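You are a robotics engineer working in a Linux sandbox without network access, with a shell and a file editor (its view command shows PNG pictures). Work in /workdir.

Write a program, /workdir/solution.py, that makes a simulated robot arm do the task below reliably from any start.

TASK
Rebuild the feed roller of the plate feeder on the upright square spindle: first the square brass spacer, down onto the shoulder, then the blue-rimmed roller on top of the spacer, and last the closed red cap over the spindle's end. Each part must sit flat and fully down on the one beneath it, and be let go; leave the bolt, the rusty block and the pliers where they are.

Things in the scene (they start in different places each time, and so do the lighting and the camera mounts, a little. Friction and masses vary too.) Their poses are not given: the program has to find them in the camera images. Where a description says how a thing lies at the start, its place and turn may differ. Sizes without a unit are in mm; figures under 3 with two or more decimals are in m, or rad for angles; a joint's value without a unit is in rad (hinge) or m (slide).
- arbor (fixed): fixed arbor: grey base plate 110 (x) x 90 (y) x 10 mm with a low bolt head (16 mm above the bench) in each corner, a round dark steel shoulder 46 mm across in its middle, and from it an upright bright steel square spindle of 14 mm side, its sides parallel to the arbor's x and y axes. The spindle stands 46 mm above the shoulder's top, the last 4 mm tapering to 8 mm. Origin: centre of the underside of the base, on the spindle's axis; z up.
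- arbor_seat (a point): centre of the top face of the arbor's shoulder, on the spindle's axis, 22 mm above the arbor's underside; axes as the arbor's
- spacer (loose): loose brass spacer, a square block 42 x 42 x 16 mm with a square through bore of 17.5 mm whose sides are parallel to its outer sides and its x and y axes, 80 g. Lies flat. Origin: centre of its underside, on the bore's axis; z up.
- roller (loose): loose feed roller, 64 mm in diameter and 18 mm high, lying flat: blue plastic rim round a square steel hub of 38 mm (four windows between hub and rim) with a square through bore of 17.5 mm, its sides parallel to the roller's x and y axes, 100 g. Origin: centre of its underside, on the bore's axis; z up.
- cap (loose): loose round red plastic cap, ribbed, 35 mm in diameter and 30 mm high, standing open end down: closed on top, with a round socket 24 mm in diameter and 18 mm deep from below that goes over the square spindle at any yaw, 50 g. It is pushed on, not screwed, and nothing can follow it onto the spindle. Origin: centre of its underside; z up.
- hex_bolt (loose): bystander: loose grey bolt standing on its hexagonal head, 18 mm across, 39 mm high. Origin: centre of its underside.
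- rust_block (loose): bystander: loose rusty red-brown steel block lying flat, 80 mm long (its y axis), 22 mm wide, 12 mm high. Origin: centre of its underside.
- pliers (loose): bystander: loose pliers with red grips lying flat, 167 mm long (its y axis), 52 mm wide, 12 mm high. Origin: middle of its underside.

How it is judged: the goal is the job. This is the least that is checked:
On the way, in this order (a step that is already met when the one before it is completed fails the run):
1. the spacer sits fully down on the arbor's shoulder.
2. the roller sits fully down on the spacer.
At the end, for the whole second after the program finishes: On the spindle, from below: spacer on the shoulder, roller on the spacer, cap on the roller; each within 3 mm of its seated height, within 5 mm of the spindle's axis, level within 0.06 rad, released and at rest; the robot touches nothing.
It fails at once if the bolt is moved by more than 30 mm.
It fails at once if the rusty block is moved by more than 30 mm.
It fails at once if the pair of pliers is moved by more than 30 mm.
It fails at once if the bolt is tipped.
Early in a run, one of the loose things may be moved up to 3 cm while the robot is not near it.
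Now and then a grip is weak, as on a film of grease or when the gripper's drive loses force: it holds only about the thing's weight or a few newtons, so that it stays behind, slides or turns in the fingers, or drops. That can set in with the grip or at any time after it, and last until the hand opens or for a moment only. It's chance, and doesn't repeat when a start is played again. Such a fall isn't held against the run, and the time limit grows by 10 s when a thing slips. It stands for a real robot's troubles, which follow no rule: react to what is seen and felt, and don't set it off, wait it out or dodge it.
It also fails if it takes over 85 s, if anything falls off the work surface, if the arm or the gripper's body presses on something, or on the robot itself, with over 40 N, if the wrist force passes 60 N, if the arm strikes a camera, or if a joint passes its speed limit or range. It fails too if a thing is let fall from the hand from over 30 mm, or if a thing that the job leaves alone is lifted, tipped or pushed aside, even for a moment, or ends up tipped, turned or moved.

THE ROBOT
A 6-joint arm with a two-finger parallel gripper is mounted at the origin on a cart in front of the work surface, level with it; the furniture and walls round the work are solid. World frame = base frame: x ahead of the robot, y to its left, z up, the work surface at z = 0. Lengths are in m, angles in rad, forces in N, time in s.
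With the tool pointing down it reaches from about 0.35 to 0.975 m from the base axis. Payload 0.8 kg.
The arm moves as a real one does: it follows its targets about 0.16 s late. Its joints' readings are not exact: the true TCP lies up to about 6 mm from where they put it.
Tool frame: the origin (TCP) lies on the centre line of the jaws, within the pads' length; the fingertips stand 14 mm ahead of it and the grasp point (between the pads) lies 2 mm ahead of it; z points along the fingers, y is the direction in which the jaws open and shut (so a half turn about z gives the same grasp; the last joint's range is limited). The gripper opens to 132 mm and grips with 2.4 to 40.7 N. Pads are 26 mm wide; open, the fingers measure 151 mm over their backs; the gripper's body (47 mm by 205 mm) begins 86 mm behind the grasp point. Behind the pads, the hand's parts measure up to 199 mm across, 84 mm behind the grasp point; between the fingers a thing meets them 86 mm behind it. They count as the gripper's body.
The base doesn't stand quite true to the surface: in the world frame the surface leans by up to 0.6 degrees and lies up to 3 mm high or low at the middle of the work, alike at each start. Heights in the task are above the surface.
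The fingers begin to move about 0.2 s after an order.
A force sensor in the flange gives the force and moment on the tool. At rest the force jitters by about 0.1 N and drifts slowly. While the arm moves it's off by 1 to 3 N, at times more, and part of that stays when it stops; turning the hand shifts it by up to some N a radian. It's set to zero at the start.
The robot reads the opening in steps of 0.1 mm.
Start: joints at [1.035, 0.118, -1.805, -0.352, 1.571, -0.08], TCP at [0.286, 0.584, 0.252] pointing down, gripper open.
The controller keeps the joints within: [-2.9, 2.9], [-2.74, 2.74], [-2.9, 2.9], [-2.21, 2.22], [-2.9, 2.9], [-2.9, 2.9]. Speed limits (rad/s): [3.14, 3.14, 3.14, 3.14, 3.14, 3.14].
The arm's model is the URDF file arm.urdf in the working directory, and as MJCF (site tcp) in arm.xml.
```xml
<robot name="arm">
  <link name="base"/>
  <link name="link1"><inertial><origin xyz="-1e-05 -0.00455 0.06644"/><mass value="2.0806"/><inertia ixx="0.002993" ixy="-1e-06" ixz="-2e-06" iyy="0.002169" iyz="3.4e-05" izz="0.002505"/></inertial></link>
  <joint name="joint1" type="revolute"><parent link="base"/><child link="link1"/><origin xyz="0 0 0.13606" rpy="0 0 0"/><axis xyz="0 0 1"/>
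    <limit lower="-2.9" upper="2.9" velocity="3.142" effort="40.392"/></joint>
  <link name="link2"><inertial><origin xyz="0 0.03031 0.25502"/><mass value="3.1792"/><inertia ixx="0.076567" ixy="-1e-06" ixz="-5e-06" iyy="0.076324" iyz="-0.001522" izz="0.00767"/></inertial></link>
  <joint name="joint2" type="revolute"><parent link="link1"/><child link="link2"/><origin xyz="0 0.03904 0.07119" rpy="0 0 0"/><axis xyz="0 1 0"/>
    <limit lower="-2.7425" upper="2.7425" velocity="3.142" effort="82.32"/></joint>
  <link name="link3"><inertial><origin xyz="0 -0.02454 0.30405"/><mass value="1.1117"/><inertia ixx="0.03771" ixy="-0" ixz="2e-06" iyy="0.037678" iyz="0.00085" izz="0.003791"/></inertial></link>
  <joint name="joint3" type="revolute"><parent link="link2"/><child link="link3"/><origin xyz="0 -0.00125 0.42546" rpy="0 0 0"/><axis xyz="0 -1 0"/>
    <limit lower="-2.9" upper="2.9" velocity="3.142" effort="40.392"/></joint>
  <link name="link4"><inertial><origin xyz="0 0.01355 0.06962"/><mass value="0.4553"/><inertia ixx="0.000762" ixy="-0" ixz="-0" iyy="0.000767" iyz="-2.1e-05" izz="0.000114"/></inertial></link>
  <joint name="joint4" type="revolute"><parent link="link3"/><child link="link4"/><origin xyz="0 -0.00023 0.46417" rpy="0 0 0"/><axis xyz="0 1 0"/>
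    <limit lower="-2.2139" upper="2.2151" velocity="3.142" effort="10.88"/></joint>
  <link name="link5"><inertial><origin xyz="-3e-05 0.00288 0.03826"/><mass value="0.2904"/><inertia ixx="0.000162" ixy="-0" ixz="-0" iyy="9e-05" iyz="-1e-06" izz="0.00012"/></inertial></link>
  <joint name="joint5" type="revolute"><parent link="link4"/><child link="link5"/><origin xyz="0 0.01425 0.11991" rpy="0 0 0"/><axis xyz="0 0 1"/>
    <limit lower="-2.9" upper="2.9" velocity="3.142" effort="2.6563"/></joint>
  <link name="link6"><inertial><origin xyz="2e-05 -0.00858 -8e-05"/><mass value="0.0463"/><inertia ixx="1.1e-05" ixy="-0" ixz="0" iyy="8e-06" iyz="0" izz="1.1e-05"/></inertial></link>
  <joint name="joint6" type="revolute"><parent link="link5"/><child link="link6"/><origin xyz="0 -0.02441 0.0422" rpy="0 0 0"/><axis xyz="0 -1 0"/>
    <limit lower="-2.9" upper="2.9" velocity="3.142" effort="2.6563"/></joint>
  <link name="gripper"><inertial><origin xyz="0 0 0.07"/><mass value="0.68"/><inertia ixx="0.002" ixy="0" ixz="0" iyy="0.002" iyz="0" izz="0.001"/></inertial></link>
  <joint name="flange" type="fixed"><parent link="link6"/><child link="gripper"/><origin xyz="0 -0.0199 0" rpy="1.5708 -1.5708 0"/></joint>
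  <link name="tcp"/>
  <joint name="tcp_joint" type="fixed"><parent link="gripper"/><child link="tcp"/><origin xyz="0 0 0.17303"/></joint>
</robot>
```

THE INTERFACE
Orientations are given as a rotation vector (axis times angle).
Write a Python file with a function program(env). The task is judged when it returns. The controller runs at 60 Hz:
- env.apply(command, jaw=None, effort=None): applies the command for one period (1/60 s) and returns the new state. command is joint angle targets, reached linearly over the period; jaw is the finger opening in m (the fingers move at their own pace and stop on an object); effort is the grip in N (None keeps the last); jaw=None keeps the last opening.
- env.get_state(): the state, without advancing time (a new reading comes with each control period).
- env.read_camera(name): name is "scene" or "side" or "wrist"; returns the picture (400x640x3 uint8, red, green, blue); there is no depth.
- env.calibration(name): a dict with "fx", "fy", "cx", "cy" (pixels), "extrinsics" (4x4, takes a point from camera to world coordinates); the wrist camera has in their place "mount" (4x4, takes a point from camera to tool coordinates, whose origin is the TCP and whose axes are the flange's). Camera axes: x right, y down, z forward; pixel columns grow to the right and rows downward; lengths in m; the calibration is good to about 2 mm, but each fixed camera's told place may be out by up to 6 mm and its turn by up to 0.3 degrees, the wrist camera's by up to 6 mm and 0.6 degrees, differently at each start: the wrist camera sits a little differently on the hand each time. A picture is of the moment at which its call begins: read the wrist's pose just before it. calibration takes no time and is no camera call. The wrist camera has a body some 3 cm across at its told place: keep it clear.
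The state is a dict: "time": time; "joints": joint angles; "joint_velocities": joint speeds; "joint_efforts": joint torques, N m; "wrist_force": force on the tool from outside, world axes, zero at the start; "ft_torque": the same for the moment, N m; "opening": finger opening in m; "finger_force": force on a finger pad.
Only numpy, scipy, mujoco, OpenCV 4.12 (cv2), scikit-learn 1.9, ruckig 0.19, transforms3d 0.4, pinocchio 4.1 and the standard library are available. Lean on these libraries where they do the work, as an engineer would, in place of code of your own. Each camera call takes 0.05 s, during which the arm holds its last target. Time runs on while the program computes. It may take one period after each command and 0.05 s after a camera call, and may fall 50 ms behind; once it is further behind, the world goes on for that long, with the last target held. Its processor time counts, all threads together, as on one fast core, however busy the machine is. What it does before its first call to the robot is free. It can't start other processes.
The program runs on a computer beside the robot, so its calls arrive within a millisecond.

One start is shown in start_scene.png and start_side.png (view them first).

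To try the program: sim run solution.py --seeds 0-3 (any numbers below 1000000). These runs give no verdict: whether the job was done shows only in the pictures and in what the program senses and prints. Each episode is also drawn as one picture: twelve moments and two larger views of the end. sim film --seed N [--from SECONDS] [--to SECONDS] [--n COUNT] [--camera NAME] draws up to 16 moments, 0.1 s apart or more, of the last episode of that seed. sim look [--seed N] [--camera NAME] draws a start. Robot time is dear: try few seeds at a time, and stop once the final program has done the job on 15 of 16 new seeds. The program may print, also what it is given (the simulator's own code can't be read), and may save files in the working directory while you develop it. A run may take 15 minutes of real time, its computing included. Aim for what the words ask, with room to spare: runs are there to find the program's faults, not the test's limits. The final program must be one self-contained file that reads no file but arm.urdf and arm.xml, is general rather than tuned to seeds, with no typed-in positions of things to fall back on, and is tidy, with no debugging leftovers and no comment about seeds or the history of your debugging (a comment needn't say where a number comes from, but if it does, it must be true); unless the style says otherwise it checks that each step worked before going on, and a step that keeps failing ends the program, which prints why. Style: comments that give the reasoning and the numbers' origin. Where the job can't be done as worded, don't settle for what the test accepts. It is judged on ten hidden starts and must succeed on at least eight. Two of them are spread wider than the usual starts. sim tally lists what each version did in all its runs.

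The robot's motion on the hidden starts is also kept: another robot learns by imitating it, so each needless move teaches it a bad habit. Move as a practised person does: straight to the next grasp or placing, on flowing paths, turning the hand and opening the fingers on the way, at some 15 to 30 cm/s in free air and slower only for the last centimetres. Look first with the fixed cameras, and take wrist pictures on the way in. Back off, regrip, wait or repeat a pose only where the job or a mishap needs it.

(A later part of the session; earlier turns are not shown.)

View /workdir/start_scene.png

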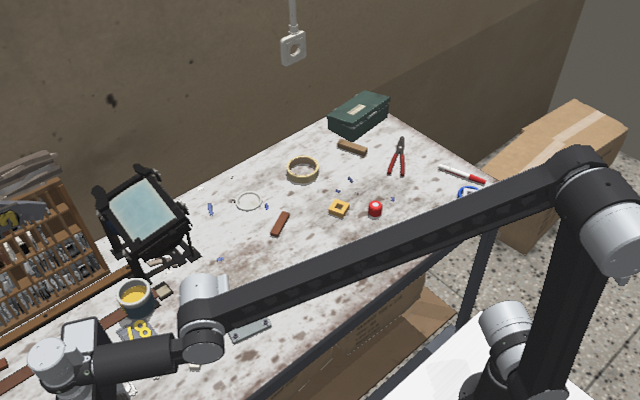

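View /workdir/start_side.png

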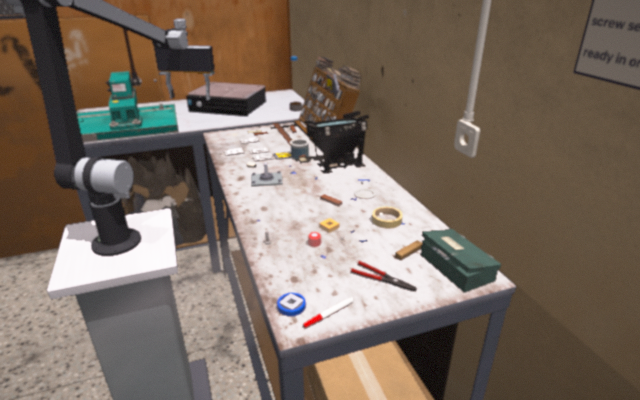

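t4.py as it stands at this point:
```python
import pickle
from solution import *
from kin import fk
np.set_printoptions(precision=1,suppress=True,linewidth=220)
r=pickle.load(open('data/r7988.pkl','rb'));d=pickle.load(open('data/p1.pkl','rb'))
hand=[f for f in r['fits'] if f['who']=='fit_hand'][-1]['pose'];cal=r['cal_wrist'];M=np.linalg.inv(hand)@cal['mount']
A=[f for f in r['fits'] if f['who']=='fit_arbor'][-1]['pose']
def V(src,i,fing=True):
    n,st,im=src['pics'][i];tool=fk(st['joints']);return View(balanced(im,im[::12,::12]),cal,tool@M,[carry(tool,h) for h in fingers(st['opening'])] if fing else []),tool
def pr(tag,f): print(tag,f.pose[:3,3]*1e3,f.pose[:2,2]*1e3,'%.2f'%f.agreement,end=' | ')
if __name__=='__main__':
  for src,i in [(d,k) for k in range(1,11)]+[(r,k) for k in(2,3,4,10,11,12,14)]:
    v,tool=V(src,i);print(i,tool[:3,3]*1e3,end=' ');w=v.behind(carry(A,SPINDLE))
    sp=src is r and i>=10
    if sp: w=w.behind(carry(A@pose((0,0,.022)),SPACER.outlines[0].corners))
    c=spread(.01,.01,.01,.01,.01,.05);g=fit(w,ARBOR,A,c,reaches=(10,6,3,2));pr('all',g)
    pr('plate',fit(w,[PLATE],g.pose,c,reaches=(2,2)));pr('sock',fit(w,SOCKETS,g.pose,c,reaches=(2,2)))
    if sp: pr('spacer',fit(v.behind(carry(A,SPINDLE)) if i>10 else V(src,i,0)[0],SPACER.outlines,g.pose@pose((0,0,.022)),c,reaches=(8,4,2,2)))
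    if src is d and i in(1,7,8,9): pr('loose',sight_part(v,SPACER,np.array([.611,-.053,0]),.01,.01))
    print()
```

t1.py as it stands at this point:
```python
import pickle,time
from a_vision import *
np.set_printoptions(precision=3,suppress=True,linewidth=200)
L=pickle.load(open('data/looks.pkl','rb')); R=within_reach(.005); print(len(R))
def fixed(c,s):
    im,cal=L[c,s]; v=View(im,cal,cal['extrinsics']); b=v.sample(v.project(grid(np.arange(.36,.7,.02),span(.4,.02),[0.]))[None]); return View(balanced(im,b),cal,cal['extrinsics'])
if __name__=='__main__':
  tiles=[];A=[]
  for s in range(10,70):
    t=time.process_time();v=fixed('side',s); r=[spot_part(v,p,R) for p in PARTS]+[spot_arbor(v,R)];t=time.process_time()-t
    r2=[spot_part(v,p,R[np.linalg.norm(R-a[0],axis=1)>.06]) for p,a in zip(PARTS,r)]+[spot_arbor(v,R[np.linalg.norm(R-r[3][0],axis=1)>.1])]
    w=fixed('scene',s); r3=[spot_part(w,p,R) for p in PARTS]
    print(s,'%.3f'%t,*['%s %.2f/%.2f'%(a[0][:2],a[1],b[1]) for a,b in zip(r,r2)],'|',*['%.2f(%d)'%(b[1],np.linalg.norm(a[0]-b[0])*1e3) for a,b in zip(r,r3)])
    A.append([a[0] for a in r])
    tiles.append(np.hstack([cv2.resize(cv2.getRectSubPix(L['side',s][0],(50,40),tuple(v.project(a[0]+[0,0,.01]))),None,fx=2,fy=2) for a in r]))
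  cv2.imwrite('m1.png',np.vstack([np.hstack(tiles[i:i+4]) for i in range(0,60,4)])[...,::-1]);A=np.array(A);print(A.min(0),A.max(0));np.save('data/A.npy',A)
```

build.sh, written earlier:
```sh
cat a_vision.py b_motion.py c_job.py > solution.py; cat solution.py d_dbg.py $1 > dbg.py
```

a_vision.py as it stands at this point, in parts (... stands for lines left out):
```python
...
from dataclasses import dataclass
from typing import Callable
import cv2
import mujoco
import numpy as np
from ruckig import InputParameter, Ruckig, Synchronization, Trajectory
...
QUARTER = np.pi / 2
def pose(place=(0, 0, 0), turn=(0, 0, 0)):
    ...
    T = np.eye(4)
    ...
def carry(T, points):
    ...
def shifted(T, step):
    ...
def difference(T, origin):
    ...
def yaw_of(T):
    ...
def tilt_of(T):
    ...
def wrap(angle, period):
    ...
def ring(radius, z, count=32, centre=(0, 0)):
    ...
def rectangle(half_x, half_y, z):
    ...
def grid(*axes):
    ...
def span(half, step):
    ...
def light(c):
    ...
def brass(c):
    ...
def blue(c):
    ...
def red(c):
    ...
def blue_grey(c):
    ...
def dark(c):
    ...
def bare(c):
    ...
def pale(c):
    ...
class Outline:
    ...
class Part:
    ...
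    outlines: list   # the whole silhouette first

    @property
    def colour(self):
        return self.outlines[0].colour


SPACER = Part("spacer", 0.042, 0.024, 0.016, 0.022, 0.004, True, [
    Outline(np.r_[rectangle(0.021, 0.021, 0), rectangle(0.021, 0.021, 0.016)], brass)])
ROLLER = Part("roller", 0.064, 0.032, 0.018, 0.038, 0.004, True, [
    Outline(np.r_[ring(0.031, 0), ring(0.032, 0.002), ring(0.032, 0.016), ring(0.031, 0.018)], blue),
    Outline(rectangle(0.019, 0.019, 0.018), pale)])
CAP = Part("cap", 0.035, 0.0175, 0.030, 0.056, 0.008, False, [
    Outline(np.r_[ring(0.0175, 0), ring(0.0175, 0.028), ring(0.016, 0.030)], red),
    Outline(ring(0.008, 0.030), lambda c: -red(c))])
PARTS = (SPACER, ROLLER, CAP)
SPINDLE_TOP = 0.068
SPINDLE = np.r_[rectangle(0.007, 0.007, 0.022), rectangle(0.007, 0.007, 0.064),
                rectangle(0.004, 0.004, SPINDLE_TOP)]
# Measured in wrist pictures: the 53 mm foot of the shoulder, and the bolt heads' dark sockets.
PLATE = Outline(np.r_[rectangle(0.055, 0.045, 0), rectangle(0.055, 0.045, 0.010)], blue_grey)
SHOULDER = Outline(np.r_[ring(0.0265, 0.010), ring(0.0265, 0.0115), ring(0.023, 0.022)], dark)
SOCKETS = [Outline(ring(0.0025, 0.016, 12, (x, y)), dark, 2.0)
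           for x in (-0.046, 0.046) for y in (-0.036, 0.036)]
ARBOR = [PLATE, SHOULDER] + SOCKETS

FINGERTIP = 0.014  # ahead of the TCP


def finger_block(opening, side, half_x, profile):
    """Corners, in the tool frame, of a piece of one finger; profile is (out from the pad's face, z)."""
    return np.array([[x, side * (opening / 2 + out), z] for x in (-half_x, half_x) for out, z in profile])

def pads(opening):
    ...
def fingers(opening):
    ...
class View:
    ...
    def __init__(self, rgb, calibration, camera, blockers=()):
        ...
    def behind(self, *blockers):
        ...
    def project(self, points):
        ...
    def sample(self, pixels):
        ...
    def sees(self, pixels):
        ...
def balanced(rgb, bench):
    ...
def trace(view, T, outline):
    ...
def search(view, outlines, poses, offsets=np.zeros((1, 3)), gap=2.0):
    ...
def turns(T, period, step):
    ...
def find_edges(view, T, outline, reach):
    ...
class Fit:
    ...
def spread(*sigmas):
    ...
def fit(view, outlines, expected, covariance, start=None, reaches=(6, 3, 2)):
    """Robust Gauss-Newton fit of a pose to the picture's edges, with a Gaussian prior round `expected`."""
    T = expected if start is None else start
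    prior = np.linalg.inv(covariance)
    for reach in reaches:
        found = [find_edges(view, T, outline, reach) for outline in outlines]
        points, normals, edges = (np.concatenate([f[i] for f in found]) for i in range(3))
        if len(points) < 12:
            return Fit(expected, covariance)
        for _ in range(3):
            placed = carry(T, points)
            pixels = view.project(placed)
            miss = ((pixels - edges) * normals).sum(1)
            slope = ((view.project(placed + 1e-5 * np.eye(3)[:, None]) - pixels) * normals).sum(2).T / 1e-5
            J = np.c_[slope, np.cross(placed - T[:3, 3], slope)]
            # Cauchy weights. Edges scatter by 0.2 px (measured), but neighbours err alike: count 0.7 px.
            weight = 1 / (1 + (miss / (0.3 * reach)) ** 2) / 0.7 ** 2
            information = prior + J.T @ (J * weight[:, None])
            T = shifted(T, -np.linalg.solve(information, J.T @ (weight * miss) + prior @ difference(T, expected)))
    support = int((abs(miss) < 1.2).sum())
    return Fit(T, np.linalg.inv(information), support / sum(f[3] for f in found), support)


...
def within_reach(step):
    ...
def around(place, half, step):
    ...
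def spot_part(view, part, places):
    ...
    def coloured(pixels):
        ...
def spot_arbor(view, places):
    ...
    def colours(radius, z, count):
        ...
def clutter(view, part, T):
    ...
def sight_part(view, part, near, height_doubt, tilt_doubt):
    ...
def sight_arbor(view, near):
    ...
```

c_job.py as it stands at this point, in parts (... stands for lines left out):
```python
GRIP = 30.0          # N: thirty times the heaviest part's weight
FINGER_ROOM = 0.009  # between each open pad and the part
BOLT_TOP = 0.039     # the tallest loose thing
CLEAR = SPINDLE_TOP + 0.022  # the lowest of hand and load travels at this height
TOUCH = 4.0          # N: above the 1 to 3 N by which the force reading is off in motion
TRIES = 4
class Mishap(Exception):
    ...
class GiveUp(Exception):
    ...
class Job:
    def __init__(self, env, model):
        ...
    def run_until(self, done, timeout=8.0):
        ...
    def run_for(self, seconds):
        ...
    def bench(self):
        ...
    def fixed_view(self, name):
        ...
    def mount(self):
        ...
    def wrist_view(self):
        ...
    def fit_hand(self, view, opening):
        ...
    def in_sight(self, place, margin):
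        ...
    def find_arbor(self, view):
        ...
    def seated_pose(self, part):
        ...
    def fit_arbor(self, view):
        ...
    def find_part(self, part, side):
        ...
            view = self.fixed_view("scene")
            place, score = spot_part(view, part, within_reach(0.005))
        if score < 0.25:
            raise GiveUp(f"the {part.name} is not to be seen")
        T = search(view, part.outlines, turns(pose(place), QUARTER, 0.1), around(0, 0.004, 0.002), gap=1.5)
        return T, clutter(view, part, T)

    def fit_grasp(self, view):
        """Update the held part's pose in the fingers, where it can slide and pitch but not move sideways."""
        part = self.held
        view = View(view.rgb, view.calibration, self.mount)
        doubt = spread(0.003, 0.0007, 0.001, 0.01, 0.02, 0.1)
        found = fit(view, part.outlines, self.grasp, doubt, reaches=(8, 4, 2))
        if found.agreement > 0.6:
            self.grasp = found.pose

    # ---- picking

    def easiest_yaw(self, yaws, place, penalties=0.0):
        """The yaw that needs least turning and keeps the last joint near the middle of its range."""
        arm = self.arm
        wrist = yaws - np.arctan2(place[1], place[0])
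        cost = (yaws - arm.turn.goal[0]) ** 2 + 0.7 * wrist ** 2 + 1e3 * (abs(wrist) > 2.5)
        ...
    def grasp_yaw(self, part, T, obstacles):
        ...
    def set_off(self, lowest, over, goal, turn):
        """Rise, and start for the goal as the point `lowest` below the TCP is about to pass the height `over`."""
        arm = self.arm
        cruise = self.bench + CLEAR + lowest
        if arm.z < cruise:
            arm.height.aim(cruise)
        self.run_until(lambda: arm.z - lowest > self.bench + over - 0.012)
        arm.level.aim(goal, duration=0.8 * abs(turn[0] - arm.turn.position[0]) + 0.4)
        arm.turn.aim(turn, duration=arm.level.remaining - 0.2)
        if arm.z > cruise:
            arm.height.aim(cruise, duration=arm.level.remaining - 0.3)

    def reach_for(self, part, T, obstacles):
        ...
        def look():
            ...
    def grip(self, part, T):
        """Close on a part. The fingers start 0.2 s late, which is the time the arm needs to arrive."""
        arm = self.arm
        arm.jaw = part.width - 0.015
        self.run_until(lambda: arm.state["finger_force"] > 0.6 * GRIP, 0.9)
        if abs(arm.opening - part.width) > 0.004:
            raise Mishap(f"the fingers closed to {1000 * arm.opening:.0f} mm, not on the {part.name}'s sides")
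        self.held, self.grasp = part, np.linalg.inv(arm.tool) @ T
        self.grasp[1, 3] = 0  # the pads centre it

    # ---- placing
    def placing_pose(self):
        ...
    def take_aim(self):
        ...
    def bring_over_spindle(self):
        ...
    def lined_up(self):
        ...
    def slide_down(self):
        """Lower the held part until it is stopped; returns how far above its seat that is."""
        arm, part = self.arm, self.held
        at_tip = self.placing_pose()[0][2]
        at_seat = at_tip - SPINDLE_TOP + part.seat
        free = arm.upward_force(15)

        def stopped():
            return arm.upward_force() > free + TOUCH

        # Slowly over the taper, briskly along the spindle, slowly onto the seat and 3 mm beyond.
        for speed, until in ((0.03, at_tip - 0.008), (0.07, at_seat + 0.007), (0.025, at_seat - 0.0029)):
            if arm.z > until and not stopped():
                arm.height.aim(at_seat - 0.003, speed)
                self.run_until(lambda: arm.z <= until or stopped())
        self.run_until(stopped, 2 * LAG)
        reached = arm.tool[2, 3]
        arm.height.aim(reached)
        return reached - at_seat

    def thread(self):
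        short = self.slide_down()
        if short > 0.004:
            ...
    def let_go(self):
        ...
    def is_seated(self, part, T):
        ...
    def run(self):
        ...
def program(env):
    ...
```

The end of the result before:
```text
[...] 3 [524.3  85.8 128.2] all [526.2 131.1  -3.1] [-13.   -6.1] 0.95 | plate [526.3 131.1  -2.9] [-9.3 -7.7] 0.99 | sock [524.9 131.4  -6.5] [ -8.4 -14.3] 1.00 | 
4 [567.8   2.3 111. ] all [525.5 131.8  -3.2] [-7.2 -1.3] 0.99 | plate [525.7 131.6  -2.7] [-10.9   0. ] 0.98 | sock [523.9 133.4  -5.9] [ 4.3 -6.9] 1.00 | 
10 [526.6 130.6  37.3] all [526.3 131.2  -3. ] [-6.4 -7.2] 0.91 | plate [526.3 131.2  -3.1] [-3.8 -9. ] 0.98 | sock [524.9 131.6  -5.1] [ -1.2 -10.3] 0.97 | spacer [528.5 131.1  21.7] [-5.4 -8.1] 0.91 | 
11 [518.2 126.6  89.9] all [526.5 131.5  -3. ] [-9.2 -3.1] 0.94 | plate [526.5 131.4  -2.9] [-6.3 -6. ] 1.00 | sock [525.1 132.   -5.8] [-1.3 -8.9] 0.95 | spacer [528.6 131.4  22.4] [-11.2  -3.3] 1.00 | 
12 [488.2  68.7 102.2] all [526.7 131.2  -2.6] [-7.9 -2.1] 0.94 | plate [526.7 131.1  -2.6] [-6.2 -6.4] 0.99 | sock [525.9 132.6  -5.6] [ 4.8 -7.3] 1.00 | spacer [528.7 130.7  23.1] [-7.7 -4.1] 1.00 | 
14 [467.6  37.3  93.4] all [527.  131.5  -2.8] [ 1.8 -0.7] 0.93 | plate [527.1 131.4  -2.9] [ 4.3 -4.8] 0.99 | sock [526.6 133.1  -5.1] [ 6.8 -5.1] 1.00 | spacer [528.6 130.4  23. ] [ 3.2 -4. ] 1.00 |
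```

```bash
cd /workdir; export OMP_NUM_THREADS=1 OPENBLAS_NUM_THREADS=1; cat > t5.py <<'E'
from t4 import *
from scipy.optimize import least_squares
np.set_printoptions(precision=2)
def shapefit(make,g,views,sig):
    # views: (view, pose guess, prior sigmas); free pose per view, shared shape
    g=np.array(g,float);g0=g.copy();x=np.r_[g,np.zeros(6*len(views))];n=len(g)
    for k,(v,T,s) in enumerate(views):
        x[n+6*k:n+6*k+6]=difference(fit(v,make(g/1e3),T,spread(*s),reaches=(8,4,2)).pose,T)*1e3
    for reach in(4,3,3,2,2,2):
        O=[]
        for k,(v,T,s) in enumerate(views):
            Tk=shifted(T,x[n+6*k:][:6]/1e3)
            for j,o in enumerate(make(x[:n]/1e3)):
                o.spacing=1.5;P,N,E,_=find_edges(v,Tk,o,reach)
                if len(P):O.append((k,j,N,E))
        def res(x):
            os_=make(x[:n]/1e3);out=[]
            for k,j,N,E in O:
                v,T,s=views[k];uv=v.project(carry(shifted(T,x[n+6*k:][:6]/1e3),os_[j].corners))
                out.append((uv@N.T).max(0)-(E*N).sum(1))
            return np.concatenate(out+[x[n+6*k:][:6]/1e3/np.array(s) for k,(v,T,s) in enumerate(views)]+[(x[:n]-g0)/sig])
        x=least_squares(res,x,loss='soft_l1',f_scale=.5,max_nfev=15).x
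    print('shape',x[:n],np.percentile(abs(res(x)),[50,90]))
    for k,(v,T,s) in enumerate(views): Tk=shifted(T,x[n+6*k:][:6]/1e3);print('  ',Tk[:3,3]*1e3,Tk[:2,2]*1e3)
arb=lambda g:[Outline(np.r_[rectangle(g[0],g[0]-.01,0),rectangle(g[1],g[1]-.01,.01)],blue_grey),Outline(np.r_[ring(g[2],.01),ring(g[2],g[3]),ring(.023,.022)],dark)]+[Outline(ring(g[4],g[5],12,(x,y)),dark) for x in(-.045,.045) for y in(-.035,.035)]
shapefit(arb,[55,54.3,26.2,11.5,2.5,16],[(V(d,i)[0].behind(carry(A,SPINDLE)),shifted(A,[0,0,.003,0,0,0]),[.01]*3+[.01,.01,.1]) for i in range(1,11)],2)
last={(f['who'],f['pic']):f['pose'] for f in r['fits']}
def level(T,z=None,flip=0):
    o=pose(T[:3,3],(0,0,yaw_of(T)))@pose(turn=(np.pi*flip,0,0))
    if z is not None:o[2,3]=z
    return o
def H(i): v=V(r,i)[0];return View(v.rgb,cal,M)
S=[.01,.01,.01,.005,.005,.05]
rol=lambda g:[Outline(np.r_[ring(g[0],0),ring(g[1],.002),ring(g[1],.016),ring(g[2],.018)],blue),Outline(rectangle(.019,.019,g[3]),pale)]
shapefit(rol,[31,32,30.5,18],[(V(r,i)[0],level(last['sight_part',i]),S) for i in(11,12,13)]+[(V(d,i)[0],level(last['sight_part',13]),S) for i in(1,5,6,10,11)]+[(H(i),level(last['fit_grasp',i],None,1),S) for i in(14,15)],1)
cap=lambda g:[Outline(np.r_[ring(g[0],0),ring(g[1],g[2]),ring(g[1],g[3]),ring(g[4],.027),ring(g[5],.03)],red),Outline(ring(.008,g[6]),lambda c:-red(c))]
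hc=level(last['fit_grasp',22],.0165,1);hc[0,3]=.002
S=[.01,.01,.01,.005,.005,.005]
shapefit(cap,[16.5,17.2,2,22,16,13,30],[(V(r,i)[0],level(last['sight_part',i],-.001),S) for i in(19,20,21)]+[(V(d,12)[0],level(last['sight_part',21],-.001),S)]+[(H(i),hc,S) for i in(22,23)],2)
for t in(4.47,10.6,17.3): print([fk(s['joints'])[:3,3]*1e3 for q,j,s in r['log'] if abs(s['time']-t)<.009])
E
time python t5.py
```

```text
shape [54.35 54.55 26.16 11.47  2.35 16.83] [0.19 0.57]
   [526.45 131.53  -0.54] [-6.95 -7.56]
   [526.7  131.14  -0.93] [-8.   -8.53]
   [526.44 130.44  -0.91] [ 2.67 -6.57]
   [526.36 130.88  -1.29] [-5.41 -5.81]
   [527.51 130.85  -0.56] [-12.2   -0.72]
   [527.34 130.94  -0.87] [-10.99  -2.95]
   [526.53 131.17  -1.38] [-6.91 -7.49]
   [526.68 131.1   -1.44] [-11.9   -2.73]
   [526.76 130.72  -1.49] [-5.53 -1.81]
   [527.24 129.66  -0.26] [-3.41 -0.11]
shape [31.   32.54 30.5  18.08] [0.5  1.32]
   [453.     9.47  -5.63] [-11.15   0.03]
   [453.16   9.42  -6.47] [-1.1  12.34]
   [454.38   9.92  -4.44] [-0.26  3.31]
   [451.21   7.6   -8.62] [-3.12  0.45]
   [453.69  10.17  -6.94] [-10.45  -1.38]
   [452.88  10.33  -6.34] [-7.9  -1.49]
   [454.23   9.41  -4.72] [-2.88 -0.19]
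   [455.    10.92  -3.9 ] [1.02 1.86]
   [-2.07  0.12 21.96] [ 3.73 14.63]
   [-1.96  0.02 21.83] [ 2.47 15.93]
shape [15.72 17.18  3.3  23.81 15.5  13.   29.38] [0.21 0.74]
   [ 397.48 -284.98    7.54] [ 3.01 -1.71]
   [ 396.23 -288.3     7.3 ] [ 1.26 -0.02]
   [ 395.84 -291.      6.67] [ 0.85 -0.98]
   [ 395.54 -290.6     6.5 ] [0.82 0.07]
   [ 4.04 -0.27 11.95] [-0.96 -5.77]
   [ 4.48 -0.37 11.51] [-6.61 -3.47]
[array([612.01, -53.11,  16.38])]
[array([456.27,   9.27,  18.03])]
[array([ 391.75, -289.29,   16.01])]

real	0m14.544s
user	0m13.587s
sys	0m0.313s
```

```bash
cd /workdir; export OMP_NUM_THREADS=1 OPENBLAS_NUM_THREADS=1; python - <<'E'
s=open('a_vision.py').read()
a=s.index('SPACER = Part(');b=s.index('FINGERTIP = ')
s=s[:a]+'''# Distance is read from apparent size, and 1 % of size is 1 mm sideways for a held part. So the
# bevels, the ribs, the cap's grey disc and the arbor's details are as measured in wrist pictures.
SPACER = Part("spacer", 0.042, 0.024, 0.016, 0.022, 0.004, True, [
    Outline(np.r_[rectangle(0.021, 0.021, 0), rectangle(0.021, 0.021, 0.016)], brass)])
ROLLER = Part("roller", 0.064, 0.032, 0.018, 0.038, 0.004, True, [
    Outline(np.r_[ring(0.0305, 0), ring(0.032, 0.002), ring(0.032, 0.016), ring(0.030, 0.018)], blue),
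    Outline(rectangle(0.0187, 0.0187, 0.018), pale)])
CAP = Part("cap", 0.035, 0.0175, 0.030, 0.056, 0.006, False, [
    Outline(np.r_[ring(0.0162, 0), ring(0.0176, 0.0034), ring(0.0176, 0.0245), ring(0.0134, 0.030)], red, 3.0),
    Outline(ring(0.0082, 0.0302), lambda c: -red(c), 3.0)])
PARTS = (SPACER, ROLLER, CAP)

SPINDLE_TOP = 0.068
TAPER = 0.004
SPINDLE = np.r_[rectangle(0.007, 0.007, 0.022), rectangle(0.007, 0.007, SPINDLE_TOP - TAPER),
                rectangle(0.004, 0.004, SPINDLE_TOP)]
PLATE = Outline(np.r_[rectangle(0.0545, 0.0445, 0), rectangle(0.0545, 0.0445, 0.010)], blue_grey)
SHOULDER = Outline(np.r_[ring(0.0262, 0.010), ring(0.0262, 0.0115), ring(0.023, 0.022)], dark)
SOCKETS = [Outline(ring(0.0024, 0.0165, 12, (x, y)), dark, 2.0)
           for x in (-0.045, 0.045) for y in (-0.035, 0.035)]
ARBOR = [PLATE, SHOULDER] + SOCKETS

'''+s[b:]
s=s.replace('abs(miss) < 1.2','abs(miss) < 1.5')
open('a_vision.py','w').write(s)

s=open('c_job.py').read()
a=s.index('    def fit_grasp');b=s.index('    # ---- picking')
s=s[:a]+'''    def fit_grasp(self, view):
        """Update the held part's pose in the fingers, where it can slide and pitch but not move sideways."""
        part = self.held
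        view = View(view.rgb, view.calibration, self.mount)
        found = fit(view, part.outlines, self.as_gripped, spread(0.003, 0.0007, 0.001, 0.003, 0.005, 0.1),
                    self.grasp, reaches=(8, 4, 2))
        if found.agreement > 0.6:
            self.grasp = found.pose

'''+s[b:]
s=s.replace('''        self.grasp[1, 3] = 0  # the pads centre it
''','''        self.grasp[1, 3] = 0  # the pads centre it
        self.as_gripped = self.grasp
''')
a=s.index('        def stopped():');b=s.index('        reached = arm.tool')
s=s[:a]+'''        def stopped():
            near_seat = arm.tool[2, 3] < at_seat + 0.003
            return arm.upward_force() > free + (TOUCH / 2 if near_seat else TOUCH)

        # Slowly over the taper, briskly along the spindle, slowly onto the seat.
        for speed, until in ((0.03, at_tip - 0.008), (0.07, at_seat + 0.010), (0.02, at_seat - 0.0029)):
            if arm.z > until and not stopped():
                arm.height.aim(at_seat - 0.003, speed)
                self.run_until(lambda: arm.z <= until or stopped())
        self.run_until(stopped, 2 * LAG)
'''+s[b:]
s=s.replace("over - 0.012","over - 0.004")
open('c_job.py','w').write(s)
E
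cat > t6.py <<'E'
from t1 import *
for s in range(10,70):
    v=fixed('side',s);a=spot_arbor(v,R);b=spot_arbor(v,R[np.linalg.norm(R-a[0],axis=1)>.1])
    if a[1]/b[1]<2: print(s,a,b)
    for p in(SPACER,CAP):
        a=spot_part(v,p,R);b=spot_part(v,p,R[np.linalg.norm(R-a[0],axis=1)>.06])
        if a[1]/b[1]<1.7: print(s,p.name,a,b)
E
python t6.py; sh build.sh; sim run dbg.py --seeds 1-4
```

```text
25281
10 (array([0.55 , 0.055, 0.   ]), np.float32(0.6339188)) (array([0.665, 0.415, 0.   ]), np.float32(0.48185694))
14 spacer (array([ 0.525, -0.1  ,  0.   ]), np.float32(0.6853934)) (array([0.59, 0.43, 0.  ]), np.float32(0.4755248))
15 cap (array([ 0.57, -0.33,  0.  ]), np.float32(0.6680041)) (array([ 0.605, -0.415,  0.   ]), np.float32(0.42480808))
20 (array([0.545, 0.08 , 0.   ]), np.float32(0.8066582)) (array([ 0.795, -0.36 ,  0.   ]), np.float32(0.5190709))
20 spacer (array([ 0.555, -0.18 ,  0.   ]), np.float32(0.9362712)) (array([0.59, 0.43, 0.  ]), np.float32(0.55385655))
23 cap (array([ 0.605, -0.23 ,  0.   ]), np.float32(0.54963785)) (array([ 0.565, -0.36 ,  0.   ]), np.float32(0.37983224))
25 (array([0.565, 0.125, 0.   ]), np.float32(0.91192484)) (array([0.66, 0.43, 0.  ]), np.float32(0.4772701))
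28 spacer (array([ 0.52 , -0.355,  0.   ]), np.float32(0.8192856)) (array([0.59, 0.43, 0.  ]), np.float32(0.493282))
29 (array([0.53, 0.11, 0.  ]), np.float32(0.7310873)) (array([0.665, 0.435, 0.   ]), np.float32(0.49102935))
31 (array([0.46, 0.1 , 0.  ]), np.float32(0.4575938)) (array([0.665, 0.44 , 0.   ]), np.float32(0.30552006))
32 spacer (array([ 0.61 , -0.235,  0.   ]), np.float32(0.62315226)) (array([0.59, 0.43, 0.  ]), np.float32(0.44199))
33 (array([0.525, 0.255, 0.   ]), np.float32(0.7294769)) (array([0.665, 0.415, 0.   ]), np.float32(0.4999129))
34 (array([0.41 , 0.235, 0.   ]), np.float32(0.89280266)) (array([0.665, 0.415, 0.   ]), np.float32(0.48314586))
34 spacer (array([ 0.605, -0.04 ,  0.   ]), np.float32(0.67080224)) (array([0.595, 0.43 , 0.   ]), np.float32(0.43907395))
35 spacer (array([ 0.425, -0.175,  0.   ]), np.float32(0.8725369)) (array([0.595, 0.43 , 0.   ]), np.float32(0.5143441))
37 spacer (array([ 0.6  , -0.155,  0.   ]), np.float32(0.6494949)) (array([0.595, 0.43 , 0.   ]), np.float32(0.44238347))
38 spacer (array([0.485, 0.035, 0.   ]), np.float32(0.7516802)) (array([0.59, 0.43, 0.  ]), np.float32(0.44513947))
41 (array([0.485, 0.145, 0.   ]), np.float32(0.9368176)) (array([0.665, 0.425, 0.   ]), np.float32(0.49311578))
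41 spacer (array([ 0.505, -0.245,  0.   ]), np.float32(0.6380095)) (array([0.59, 0.43, 0.  ]), np.float32(0.41442502))
44 (array([0.47, 0.2 , 0.  ]), np.float32(0.89997727)) (array([0.665, 0.425, 0.   ]), np.float32(0.5235282))
46 spacer (array([ 0.435, -0.155,  0.   ]), np.float32(0.77752423)) (array([0.59, 0.43, 0.  ]), np.float32(0.4774173))
47 cap (array([ 0.635, -0.275,  0.   ]), np.float32(0.5887805)) (array([ 0.625, -0.395,  0.   ]), np.float32(0.3621736))
49 spacer (array([ 0.635, -0.235,  0.   ]), np.float32(0.5491886)) (array([0.59, 0.43, 0.  ]), np.float32(0.3913477))
52 (array([0.495, 0.17 , 0.   ]), np.float32(0.8497389)) (array([ 0.795, -0.36 ,  0.   ]), np.float32(0.5150958))
52 spacer (array([ 0.48, -0.03,  0.  ]), np.float32(0.820192)) (array([0.595, 0.43 , 0.   ]), np.float32(0.48410517))
56 (array([0.455, 0.005, 0.   ]), np.float32(0.89686024)) (array([0.665, 0.44 , 0.   ]), np.float32(0.45805728))
57 spacer (array([ 0.415, -0.155,  0.   ]), np.float32(0.6965128)) (array([0.59, 0.43, 0.  ]), np.float32(0.44221947))
58 (array([0.505, 0.16 , 0.   ]), np.float32(0.7918571)) (array([ 0.795, -0.35 ,  0.   ]), np.float32(0.4034824))
59 spacer (array([ 0.54, -0.04,  0.  ]), np.float32(0.8249025)) (array([0.59, 0.43, 0.  ]), np.float32(0.48898864))
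61 spacer (array([0.46, 0.09, 0.  ]), np.float32(0.63443154)) (array([0.595, 0.43 , 0.   ]), np.float32(0.44655594))
64 spacer (array([ 0.54 , -0.285,  0.   ]), np.float32(0.79674304)) (array([0.59, 0.43, 0.  ]), np.float32(0.47899145))
66 spacer (array([ 0.66, -0.06,  0.  ]), np.float32(0.73239326)) (array([0.595, 0.43 , 0.   ]), np.float32(0.43979248))
66 cap (array([ 0.46, -0.09,  0.  ]), np.float32(0.5627083)) (array([ 0.66 , -0.365,  0.   ]), np.float32(0.33625033))
69 (array([0.49, 0.1 , 0.  ]), np.float32(0.88816917)) (array([0.665, 0.415, 0.   ]), np.float32(0.45725927))
69 spacer (array([ 0.575, -0.31 ,  0.   ]), np.float32(0.7671956)) (array([0.595, 0.43 , 0.   ]), np.float32(0.45231643))
seed 1: ran (30.17 s)
  peaks (forces smoothed over 0.04 s; joint_speed as a share of its limit): {'wrist_N': 6.16, 'joint_speed': 0.24}
  printed:
    [28.87] Done: spacer, roller and cap are seated.
    rec 4968 reach@4.2 grip@4.6 bring@7.5 slide@9.5=-0.5 let_g@9.7 is_se@9.7=True reach@13.9 grip@14.3 bring@17.9 slide@19.6=-0.1 let_g@19.9 is_se@19.9=True reach@23.1 grip@23.4 bring@26.9 slide@27.7=1.7 let_g@28.0 is_se@28.0=True
seed 2: ran (26.03 s)
  peaks (forces smoothed over 0.04 s; joint_speed as a share of its limit): {'wrist_N': 14.73, 'joint_speed': 0.21}
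  printed:
    [24.73] Done: spacer, roller and cap are seated.
    rec 5513 reach@4.8 grip@5.1 bring@8.1 slide@9.8=0.1 let_g@10.1 is_se@10.1=True reach@12.5 grip@12.9 bring@15.1 slide@16.6=0.2 let_g@16.8 is_se@16.9=True reach@19.7 grip@20.0 bring@22.7 slide@23.6=1.6 let_g@23.8 is_se@23.9=True
seed 3: ran (26.77 s)
  peaks (forces smoothed over 0.04 s; joint_speed as a share of its limit): {'wrist_N': 12.44, 'joint_speed': 0.4}
  printed:
    [25.47] Done: spacer, roller and cap are seated.
    rec 4877 reach@4.8 grip@5.2 bring@8.7 slide@10.4=-0.7 let_g@10.7 is_se@10.7=True reach@13.8 grip@14.1 bring@16.7 slide@18.3=0.7 let_g@18.6 is_se@18.6=True reach@20.8 grip@21.1 bring@23.5 slide@24.3=1.9 let_g@24.6 is_se@24.6=True
seed 4: ran (26.32 s)
  peaks (forces smoothed over 0.04 s; joint_speed as a share of its limit): {'wrist_N': 10.24, 'joint_speed': 0.23}
  printed:
    [25.02] Done: spacer, roller and cap are seated.
    rec 5169 reach@3.9 grip@4.3 bring@7.0 slide@8.8=-0.5 let_g@9.0 is_se@9.0=True reach@12.4 grip@12.7 bring@15.5 slide@17.2=0.1 let_g@17.4 is_se@17.4=True reach@20.2 grip@20.5 bring@23.0 slide@23.9=1.7 let_g@24.1 is_se@24.2=True
seed 1 drawn, picture: /workdir/pics/film_9_1.png
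seed 2 drawn, picture: /workdir/pics/film_9_2.png
seed 3 drawn, picture: /workdir/pics/film_9_3.png
seed 4 drawn, picture: /workdir/pics/film_9_4.png
4 run
```

```bash
cd /workdir; cat > ends.py <<'E'
import cv2,sys,numpy as np
T=[]
for f in sys.argv[1:]:
    im=cv2.imread(f);w=im[675:,:600];s=im[675:,600:].astype(int)
    m=((s[...,0]-s[...,2])>45).astype('f4');m=cv2.blur(m,(15,9));y,x=np.unravel_index(m.argmax(),m.shape)
    g=150/np.median(w)
    t=np.hstack([cv2.resize(np.clip(w[110:360,200:450]*g,0,255).astype('u1'),(240,240)),cv2.resize(np.clip(cv2.getRectSubPix(im[675:,600:],(60,60),(float(x),float(y)))*g,0,255).astype('u1'),(240,240),interpolation=cv2.INTER_CUBIC)])
    cv2.putText(t,f.split('_')[-1][:-4],(4,18),0,.6,(0,255,255),2);T.append(t)
while len(T)%4:T.append(T[0]*0)
cv2.imwrite('m3.png',np.vstack([np.hstack(T[i:i+4]) for i in range(0,len(T),4)]))
E
python ends.py pics/film_9_*.png; for t in 4968 5513 4877 5169; do echo == $t; python show.py $t f | awk '{k=$2$3} k!=p&&p!=""{print l} {p=k;l=$0} END{print l}' | awk '$2!="fit_hand"||$3=="pic1"||$3=="pic5"' | sed 's/sd \[.*\] ag/ag/'; done
```

View /workdir/m3.png

```text
== 4968
 0.00 fit_hand    pic1  [-2.2 -4.1 -3. ] axis [ 0.6 -1.9] yaw -0.1 ag 0.75 n 100
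 2.42 sight_arbor pic2  [545. 209.   0.] axis [0. 0.] yaw -11.6 ag 0.00 n 0
 2.57 sight_part  pic3  [ 443.5 -152.8   -2.8] axis [-1.4 -1.3] yaw 29.9 ag 0.61 n 34
 3.07 sight_part  pic4  [ 443.7 -153.7   -3.4] axis [0.3 0.2] yaw 29.8 ag 0.79 n 38
 3.77 fit_hand    pic5  [-2.2 -4.2 -3. ] axis [0.5 1.6] yaw -0.3 ag 0.75 n 92
 3.77 sight_part  pic5  [ 443.8 -153.1   -1.8] axis [ 0.6 -0.8] yaw 29.8 ag 1.00 n 75
 6.53 fit_grasp   pic6  [ 0.3 -0.1 18.7] axis [-0.1  1.1] yaw 0.3 ag 0.98 n 95
 6.53 sight_arbor pic6  [578.5 266.9  -1.6] axis [ 2.7 -1.8] yaw 30.6 ag 0.93 n 172
 7.07 fit_grasp   pic7  [ 0.5 -0.1 18.4] axis [0.4 1. ] yaw 0.3 ag 1.00 n 98
 7.07 fit_arbor   pic7  [578.4 267.5  -0.8] axis [ 1.1 -3.1] yaw 30.6 ag 1.00 n 175
 7.52 fit_grasp   pic8  [ 0.5 -0.2 18.3] axis [0.1 1. ] yaw 0.2 ag 1.00 n 98
 7.52 fit_arbor   pic8  [578.2 267.5  -0.9] axis [ 1.9 -4. ] yaw 30.6 ag 1.00 n 148
 9.73 is_seated   pic10 [580.1 268.   21.2] axis [-17.  -17.3] yaw 30.9 ag 0.91 n 89
12.47 sight_part  pic11 [ 534.2 -381.3    0.2] axis [1.9 1.1] yaw 30.5 ag 0.85 n 109
12.80 sight_part  pic12 [ 534.  -382.6    0.4] axis [ 9.5 -1. ] yaw 30.3 ag 0.83 n 96
13.42 sight_part  pic13 [ 534.  -383.3    0.2] axis [8.4 1.4] yaw 30.1 ag 0.92 n 140
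17.08 fit_grasp   pic14 [-0.5 -0.2 19.3] axis [8.  1.3] yaw -26.9 ag 0.86 n 170
17.08 fit_arbor   pic14 [578.7 267.5  -0.8] axis [-1.5 -0.4] yaw 30.6 ag 0.94 n 204
17.53 fit_grasp   pic15 [-0.4 -0.2 19.2] axis [7.7 1.2] yaw -26.8 ag 0.85 n 167
17.53 fit_arbor   pic15 [578.6 267.6  -0.4] axis [-2.2 -0.6] yaw 30.6 ag 0.99 n 142
17.93 fit_grasp   pic16 [-0.4 -0.2 19.3] axis [7.8 1.1] yaw -26.8 ag 0.86 n 170
17.93 fit_arbor   pic16 [578.5 267.5  -0.5] axis [-2.  -0.1] yaw 30.7 ag 1.00 n 134
19.85 is_seated   pic18 [580.4 268.6  38.4] axis [ 6.6 -7.4] yaw 31.2 ag 0.90 n 180
21.70 sight_part  pic19 [ 659.3 -148.4    0.7] axis [2.8 9.2] yaw 1.7 ag 0.65 n 66
22.00 sight_part  pic20 [ 659.5 -149.6    0.4] axis [ 0.4 -1.2] yaw -10.1 ag 0.76 n 70
22.60 sight_part  pic21 [ 660.  -150.4    1. ] axis [ 2.8 -2.1] yaw 2.6 ag 1.00 n 102
25.43 fit_grasp   pic22 [-0.  -0.3 20.9] axis [2.8 3.1] yaw -8.4 ag 0.99 n 134
25.43 fit_arbor   pic22 [578.6 267.7  -0.8] axis [-2.1 -0.1] yaw 30.6 ag 0.93 n 150
25.88 fit_grasp   pic23 [-0.1 -0.2 20.9] axis [2.7 2.8] yaw -8.8 ag 1.00 n 135
25.88 fit_arbor   pic23 [578.3 267.5  -0.7] axis [-2.7 -0.3] yaw 30.6 ag 0.99 n 118
26.30 fit_grasp   pic24 [-0.  -0.2 20.9] axis [2.2 3.2] yaw -7.2 ag 0.99 n 134
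26.30 fit_arbor   pic24 [578.3 267.5  -0.7] axis [-2.3  0. ] yaw 30.6 ag 0.99 n 119
28.03 is_seated   pic26 [580.6 268.4  57.4] axis [ 8.7 -6.7] yaw 14.4 ag 1.00 n 140
== 5513
 0.00 fit_hand    pic1  [-4.4  0.3  1.2] axis [ 1.  -1.6] yaw -0.3 ag 0.64 n 82
 1.22 sight_arbor pic2  [409.2 157.6  -1.4] axis [-2.  -9.1] yaw 0.4 ag 0.93 n 141
 3.20 sight_part  pic3  [ 565.9 -274.3    0. ] axis [ 2.2 -3.2] yaw -20.2 ag 0.99 n 72
 3.57 sight_part  pic4  [ 566.5 -273.3    0.9] axis [-7.9  3.7] yaw -20.2 ag 0.91 n 63
 4.22 fit_hand    pic5  [-4.4  0.6  1.3] axis [ 1.  -7.9] yaw -0.1 ag 0.54 n 64
 4.22 sight_part  pic5  [ 567.1 -271.1    0.9] axis [ 0.3 -2.9] yaw -20.2 ag 0.99 n 72
 7.20 fit_grasp   pic6  [-1.1  0.4 18.8] axis [1.3 2.4] yaw 0.8 ag 1.00 n 95
 7.20 fit_arbor   pic6  [410.8 159.   -1.2] axis [-2.8 -9.5] yaw 0.3 ag 0.36 n 69
 7.65 fit_grasp   pic7  [-0.6  0.3 17.8] axis [2.9 2. ] yaw 0.7 ag 0.99 n 94
 7.65 fit_arbor   pic7  [411.1 161.8   1.6] axis [ -1.  -11.4] yaw 0.4 ag 1.00 n 151
 8.02 fit_grasp   pic8  [-0.6  0.3 17.7] axis [2.5 2.1] yaw 0.8 ag 0.99 n 94
 8.02 fit_arbor   pic8  [411.2 161.7   1.9] axis [ -0.3 -10.3] yaw 0.4 ag 1.00 n 148
10.10 is_seated   pic10 [413.2 161.8  24.2] axis [-31.4   8.6] yaw 1.1 ag 0.91 n 87
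10.93 sight_part  pic11 [511.2  15.6   3.3] axis [-8.3 28.8] yaw 3.7 ag 0.83 n 113
11.37 sight_part  pic12 [512.   14.5   0.4] axis [7.9 7.3] yaw 2.2 ag 0.72 n 102
12.00 sight_part  pic13 [512.   16.1   0.2] axis [9.  0.7] yaw 3.8 ag 0.86 n 128
13.93 fit_grasp   pic14 [-0.5  0.5 17.6] axis [10.2 -0.5] yaw -0.7 ag 0.81 n 157
13.93 fit_arbor   pic14 [410.4 162.7  -1. ] axis [-0.2 -5.4] yaw 0.4 ag 0.99 n 126
14.38 fit_grasp   pic15 [-0.3  0.5 17.1] axis [11.3 -0.8] yaw -0.6 ag 0.81 n 158
14.38 fit_arbor   pic15 [410.8 161.9   1.4] axis [-0.2 -3.4] yaw 0.4 ag 1.00 n 114
14.87 fit_grasp   pic16 [-0.3  0.5 17.1] axis [10.9 -0.8] yaw -0.6 ag 0.81 n 157
14.87 fit_arbor   pic16 [411.  161.6   1.8] axis [ 0.3 -3.1] yaw 0.4 ag 0.99 n 123
16.88 is_seated   pic18 [412.9 161.8  39.8] axis [9.6 4.1] yaw 1.7 ag 0.80 n 157
18.18 sight_part  pic19 [ 553.  -112.7    1.5] axis [-4.5 12. ] yaw 14.4 ag 0.93 n 104
18.52 sight_part  pic20 [ 553.4 -112.6    0.2] axis [1.7 9.6] yaw -1.2 ag 0.91 n 86
19.13 sight_part  pic21 [ 553.9 -110.8    0.5] axis [-0.5  6.2] yaw -9.1 ag 1.00 n 100
21.55 fit_grasp   pic22 [-0.3  0.5 19. ] axis [ 3.1 -8.8] yaw 5.0 ag 1.00 n 133
21.55 fit_arbor   pic22 [410.4 163.   -1.3] axis [0.4 1.7] yaw 0.5 ag 0.94 n 112
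22.00 fit_grasp   pic23 [ 0.1  0.5 18.3] axis [ 1.4 -9.4] yaw 4.8 ag 0.99 n 133
22.00 fit_arbor   pic23 [410.9 161.9   1.5] axis [-0.2  2.1] yaw 0.4 ag 1.00 n 119
22.50 fit_grasp   pic24 [ 0.2  0.5 18.1] axis [ 2.3 -9.3] yaw 3.0 ag 0.99 n 132
22.50 fit_arbor   pic24 [411.1 161.6   1.7] axis [-0.2  0.7] yaw 0.4 ag 1.00 n 115
23.88 is_seated   pic26 [413.3 162.1  59.3] axis [7.5 7.3] yaw 3.4 ag 1.00 n 137
== 4877
 0.00 fit_hand    pic1  [ 0.4 -0.2 -4.4] axis [-0.1  2.5] yaw -0.3 ag 1.00 n 134
 1.75 sight_arbor pic2  [506.6 115.1  -4.2] axis [ 0.5 -8.7] yaw 5.5 ag 0.90 n 177
 3.55 sight_part  pic4  [ 525.6 -273.9   -4.2] axis [-0.5  1.8] yaw -33.0 ag 1.00 n 40
 4.35 fit_hand    pic5  [ 0.4 -0.1 -4.3] axis [ 1.4 -1. ] yaw -0.2 ag 0.99 n 122
 4.35 sight_part  pic5  [ 525.5 -272.7   -2.3] axis [-1.3  0.6] yaw -33.3 ag 1.00 n 76
 7.02 fit_grasp   pic6  [-0.4 -0.  17.9] axis [ 0.3 -0.2] yaw 0.1 ag 1.00 n 99
 7.02 fit_arbor   pic6  [507.7 115.7  -1.3] axis [ 2.1 -6.6] yaw 5.4 ag 0.95 n 250
 7.47 fit_grasp   pic7  [-0.3 -0.1 17.6] axis [1.4 0.7] yaw 0.1 ag 0.99 n 98
 7.47 fit_arbor   pic7  [507.5 116.4  -0.8] axis [ 1.9 -6.8] yaw 5.4 ag 0.87 n 143
 7.82 fit_grasp   pic8  [-0.3 -0.  17.6] axis [1.5 0.7] yaw 0.2 ag 0.99 n 98
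 7.82 fit_arbor   pic8  [507.5 116.5  -0.7] axis [ 2.  -6.9] yaw 5.4 ag 0.91 n 136
10.65 is_seated   pic10 [509.4 116.3  21.6] axis [-10.2  -6.2] yaw 5.7 ag 0.90 n 90
12.32 sight_part  pic11 [ 600.5 -217.2   -1.8] axis [1.1 8.4] yaw -36.5 ag 0.93 n 138
12.60 sight_part  pic12 [ 600.7 -217.2   -0.5] axis [3.8 1. ] yaw -36.3 ag 0.83 n 118
13.22 sight_part  pic13 [ 601.1 -217.5    0.1] axis [-15.2  -5.5] yaw -38.0 ag 0.79 n 122
15.78 fit_grasp   pic14 [-0.3 -0.2 18.9] axis [-21.1   9.1] yaw 31.9 ag 0.75 n 150
15.78 fit_arbor   pic14 [507.5 115.7  -1.2] axis [ 0.7 -6.1] yaw 5.3 ag 0.94 n 217
16.23 fit_grasp   pic15 [-0.3 -0.1 19. ] axis [-21.6   9. ] yaw 31.9 ag 0.75 n 149
16.23 fit_arbor   pic15 [507.4 116.4  -0.7] axis [-0.6 -7.1] yaw 5.3 ag 0.86 n 121
16.65 fit_grasp   pic16 [-0.2 -0.2 18.8] axis [-21.2   9. ] yaw 32.0 ag 0.74 n 149
16.65 fit_arbor   pic16 [507.4 116.3  -0.8] axis [-2.2 -8.4] yaw 5.3 ag 0.90 n 123
18.60 is_seated   pic18 [509.8 116.6  38.6] axis [-14.3 -48. ] yaw 5.7 ag 0.73 n 149
19.62 sight_part  pic20 [518.2  -8.   -1.4] axis [-2.5  2. ] yaw -0.5 ag 1.00 n 44
20.32 sight_part  pic21 [518.9  -8.1   0.4] axis [ 2.9 -3.9] yaw -5.4 ag 0.99 n 102
22.02 fit_grasp   pic22 [-0.5 -0.2 20.7] axis [5.6 3.6] yaw 22.9 ag 1.00 n 137
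22.02 fit_arbor   pic22 [507.8 115.6  -0.9] axis [-1.5 -5.8] yaw 5.3 ag 0.91 n 153
22.47 fit_grasp   pic23 [-0.2 -0.2 20.3] axis [5.2 3.1] yaw 20.0 ag 1.00 n 137
22.47 fit_arbor   pic23 [507.4 116.4  -0.7] axis [-0.7 -6.6] yaw 5.4 ag 0.88 n 120
22.90 fit_grasp   pic24 [-0.1 -0.2 20.2] axis [3.9 3.5] yaw 23.5 ag 1.00 n 137
22.90 fit_arbor   pic24 [507.3 116.5  -0.9] axis [-1.3 -6.6] yaw 5.3 ag 0.88 n 106
24.62 is_seated   pic26 [509.9 116.8  57.6] axis [ 9.1 -2.5] yaw -6.0 ag 1.00 n 141
== 5169
 0.00 fit_hand    pic1  [ 1.3 -0.5  5.3] axis [ 0.1 -5.4] yaw -0.7 ag 0.62 n 77
 1.55 sight_arbor pic2  [519.1 159.7  -1.6] axis [-1.6 -1. ] yaw -29.3 ag 0.95 n 189
 2.23 sight_part  pic3  [517.  -60.6  -1.4] axis [-0.2  0.1] yaw -40.5 ag 0.92 n 24
 2.78 sight_part  pic4  [517.7 -59.2  -1.3] axis [-0.3 -0.6] yaw -40.6 ag 0.98 n 40
 3.47 fit_hand    pic5  [ 1.3 -0.2  5.4] axis [  0.6 -12.4] yaw -0.4 ag 0.55 n 63
 3.47 sight_part  pic5  [517.5 -58.    0.6] axis [-1.1  1.5] yaw -40.5 ag 1.00 n 73
 5.48 fit_grasp   pic6  [-0.1  0.4 18.6] axis [ 1.  -1.7] yaw 0.9 ag 0.98 n 92
 5.48 fit_arbor   pic6  [520.4 161.5   1.3] axis [-2.5 -1.2] yaw -29.3 ag 0.99 n 196
 5.93 fit_grasp   pic7  [ 0.   0.4 18.4] axis [ 0.7 -1.4] yaw 0.9 ag 0.99 n 93
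 5.93 fit_arbor   pic7  [519.5 162.4   1.5] axis [-1.9 -1.3] yaw -29.3 ag 0.99 n 156
 6.28 fit_grasp   pic8  [ 0.1  0.3 18.4] axis [ 0.7 -1.4] yaw 0.8 ag 0.99 n 93
 6.28 fit_arbor   pic8  [519.4 162.4   1.5] axis [-0.9 -0.5] yaw -29.3 ag 1.00 n 150
 9.02 is_seated   pic10 [521.7 163.5  24.4] axis [-25.2 -24.1] yaw -29.0 ag 0.91 n 86
11.18 sight_part  pic12 [ 514.6 -244.5    2.7] axis [1.4 9.1] yaw -15.9 ag 0.93 n 101
11.85 sight_part  pic13 [ 514.8 -244.7    2.5] axis [ 7.2 13.7] yaw -16.1 ag 0.90 n 134
14.63 fit_grasp   pic14 [ 0.1  0.3 19.1] axis [14.9  0.7] yaw -17.2 ag 0.86 n 165
14.63 fit_arbor   pic14 [520.4 161.5   1.5] axis [-5.3  1.3] yaw -29.3 ag 0.99 n 187
15.08 fit_grasp   pic15 [ 0.1  0.3 19.1] axis [13.9  0.9] yaw -17.2 ag 0.86 n 164
15.08 fit_arbor   pic15 [519.3 162.2   1.7] axis [-4.9  1.5] yaw -29.3 ag 1.00 n 130
15.48 fit_grasp   pic16 [ 0.1  0.4 19.3] axis [14.8  0.9] yaw -17.0 ag 0.87 n 166
15.48 fit_arbor   pic16 [519.2 162.2   1.6] axis [-4.7  2.6] yaw -29.3 ag 0.99 n 122
17.43 is_seated   pic18 [521.4 163.5  40.1] axis [19.  -5.2] yaw -29.2 ag 0.85 n 165
18.68 sight_part  pic19 [ 605.8 -119.5    4.3] axis [-1.2 12.7] yaw 0.3 ag 0.95 n 88
19.08 sight_part  pic20 [ 606.6 -120.9    3.2] axis [0.5 4.9] yaw -0.1 ag 0.99 n 77
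19.68 sight_part  pic21 [ 607.  -121.2    2.8] axis [0.5 2.6] yaw 2.3 ag 0.99 n 98
22.03 fit_grasp   pic22 [-0.4  0.3 20.7] axis [ 2.4 -4. ] yaw 16.2 ag 0.97 n 125
22.03 fit_arbor   pic22 [519.7 162.1   1.3] axis [-5.7  2.7] yaw -29.4 ag 0.99 n 172
22.48 fit_grasp   pic23 [-0.3  0.3 20.7] axis [ 1.3 -4.5] yaw 13.7 ag 0.98 n 127
22.48 fit_arbor   pic23 [519.2 162.3   1.7] axis [-6.1  0.8] yaw -29.2 ag 0.99 n 130
22.90 fit_grasp   pic24 [-0.1  0.3 20.3] axis [ 0.9 -3.8] yaw 15.3 ag 0.97 n 126
22.90 fit_arbor   pic24 [519.1 162.3   1.5] axis [-6.7 -1.3] yaw -29.2 ag 0.99 n 130
24.17 is_seated   pic26 [521.  163.   59.5] axis [3.5 5.4] yaw 4.9 ag 0.99 n 132
```

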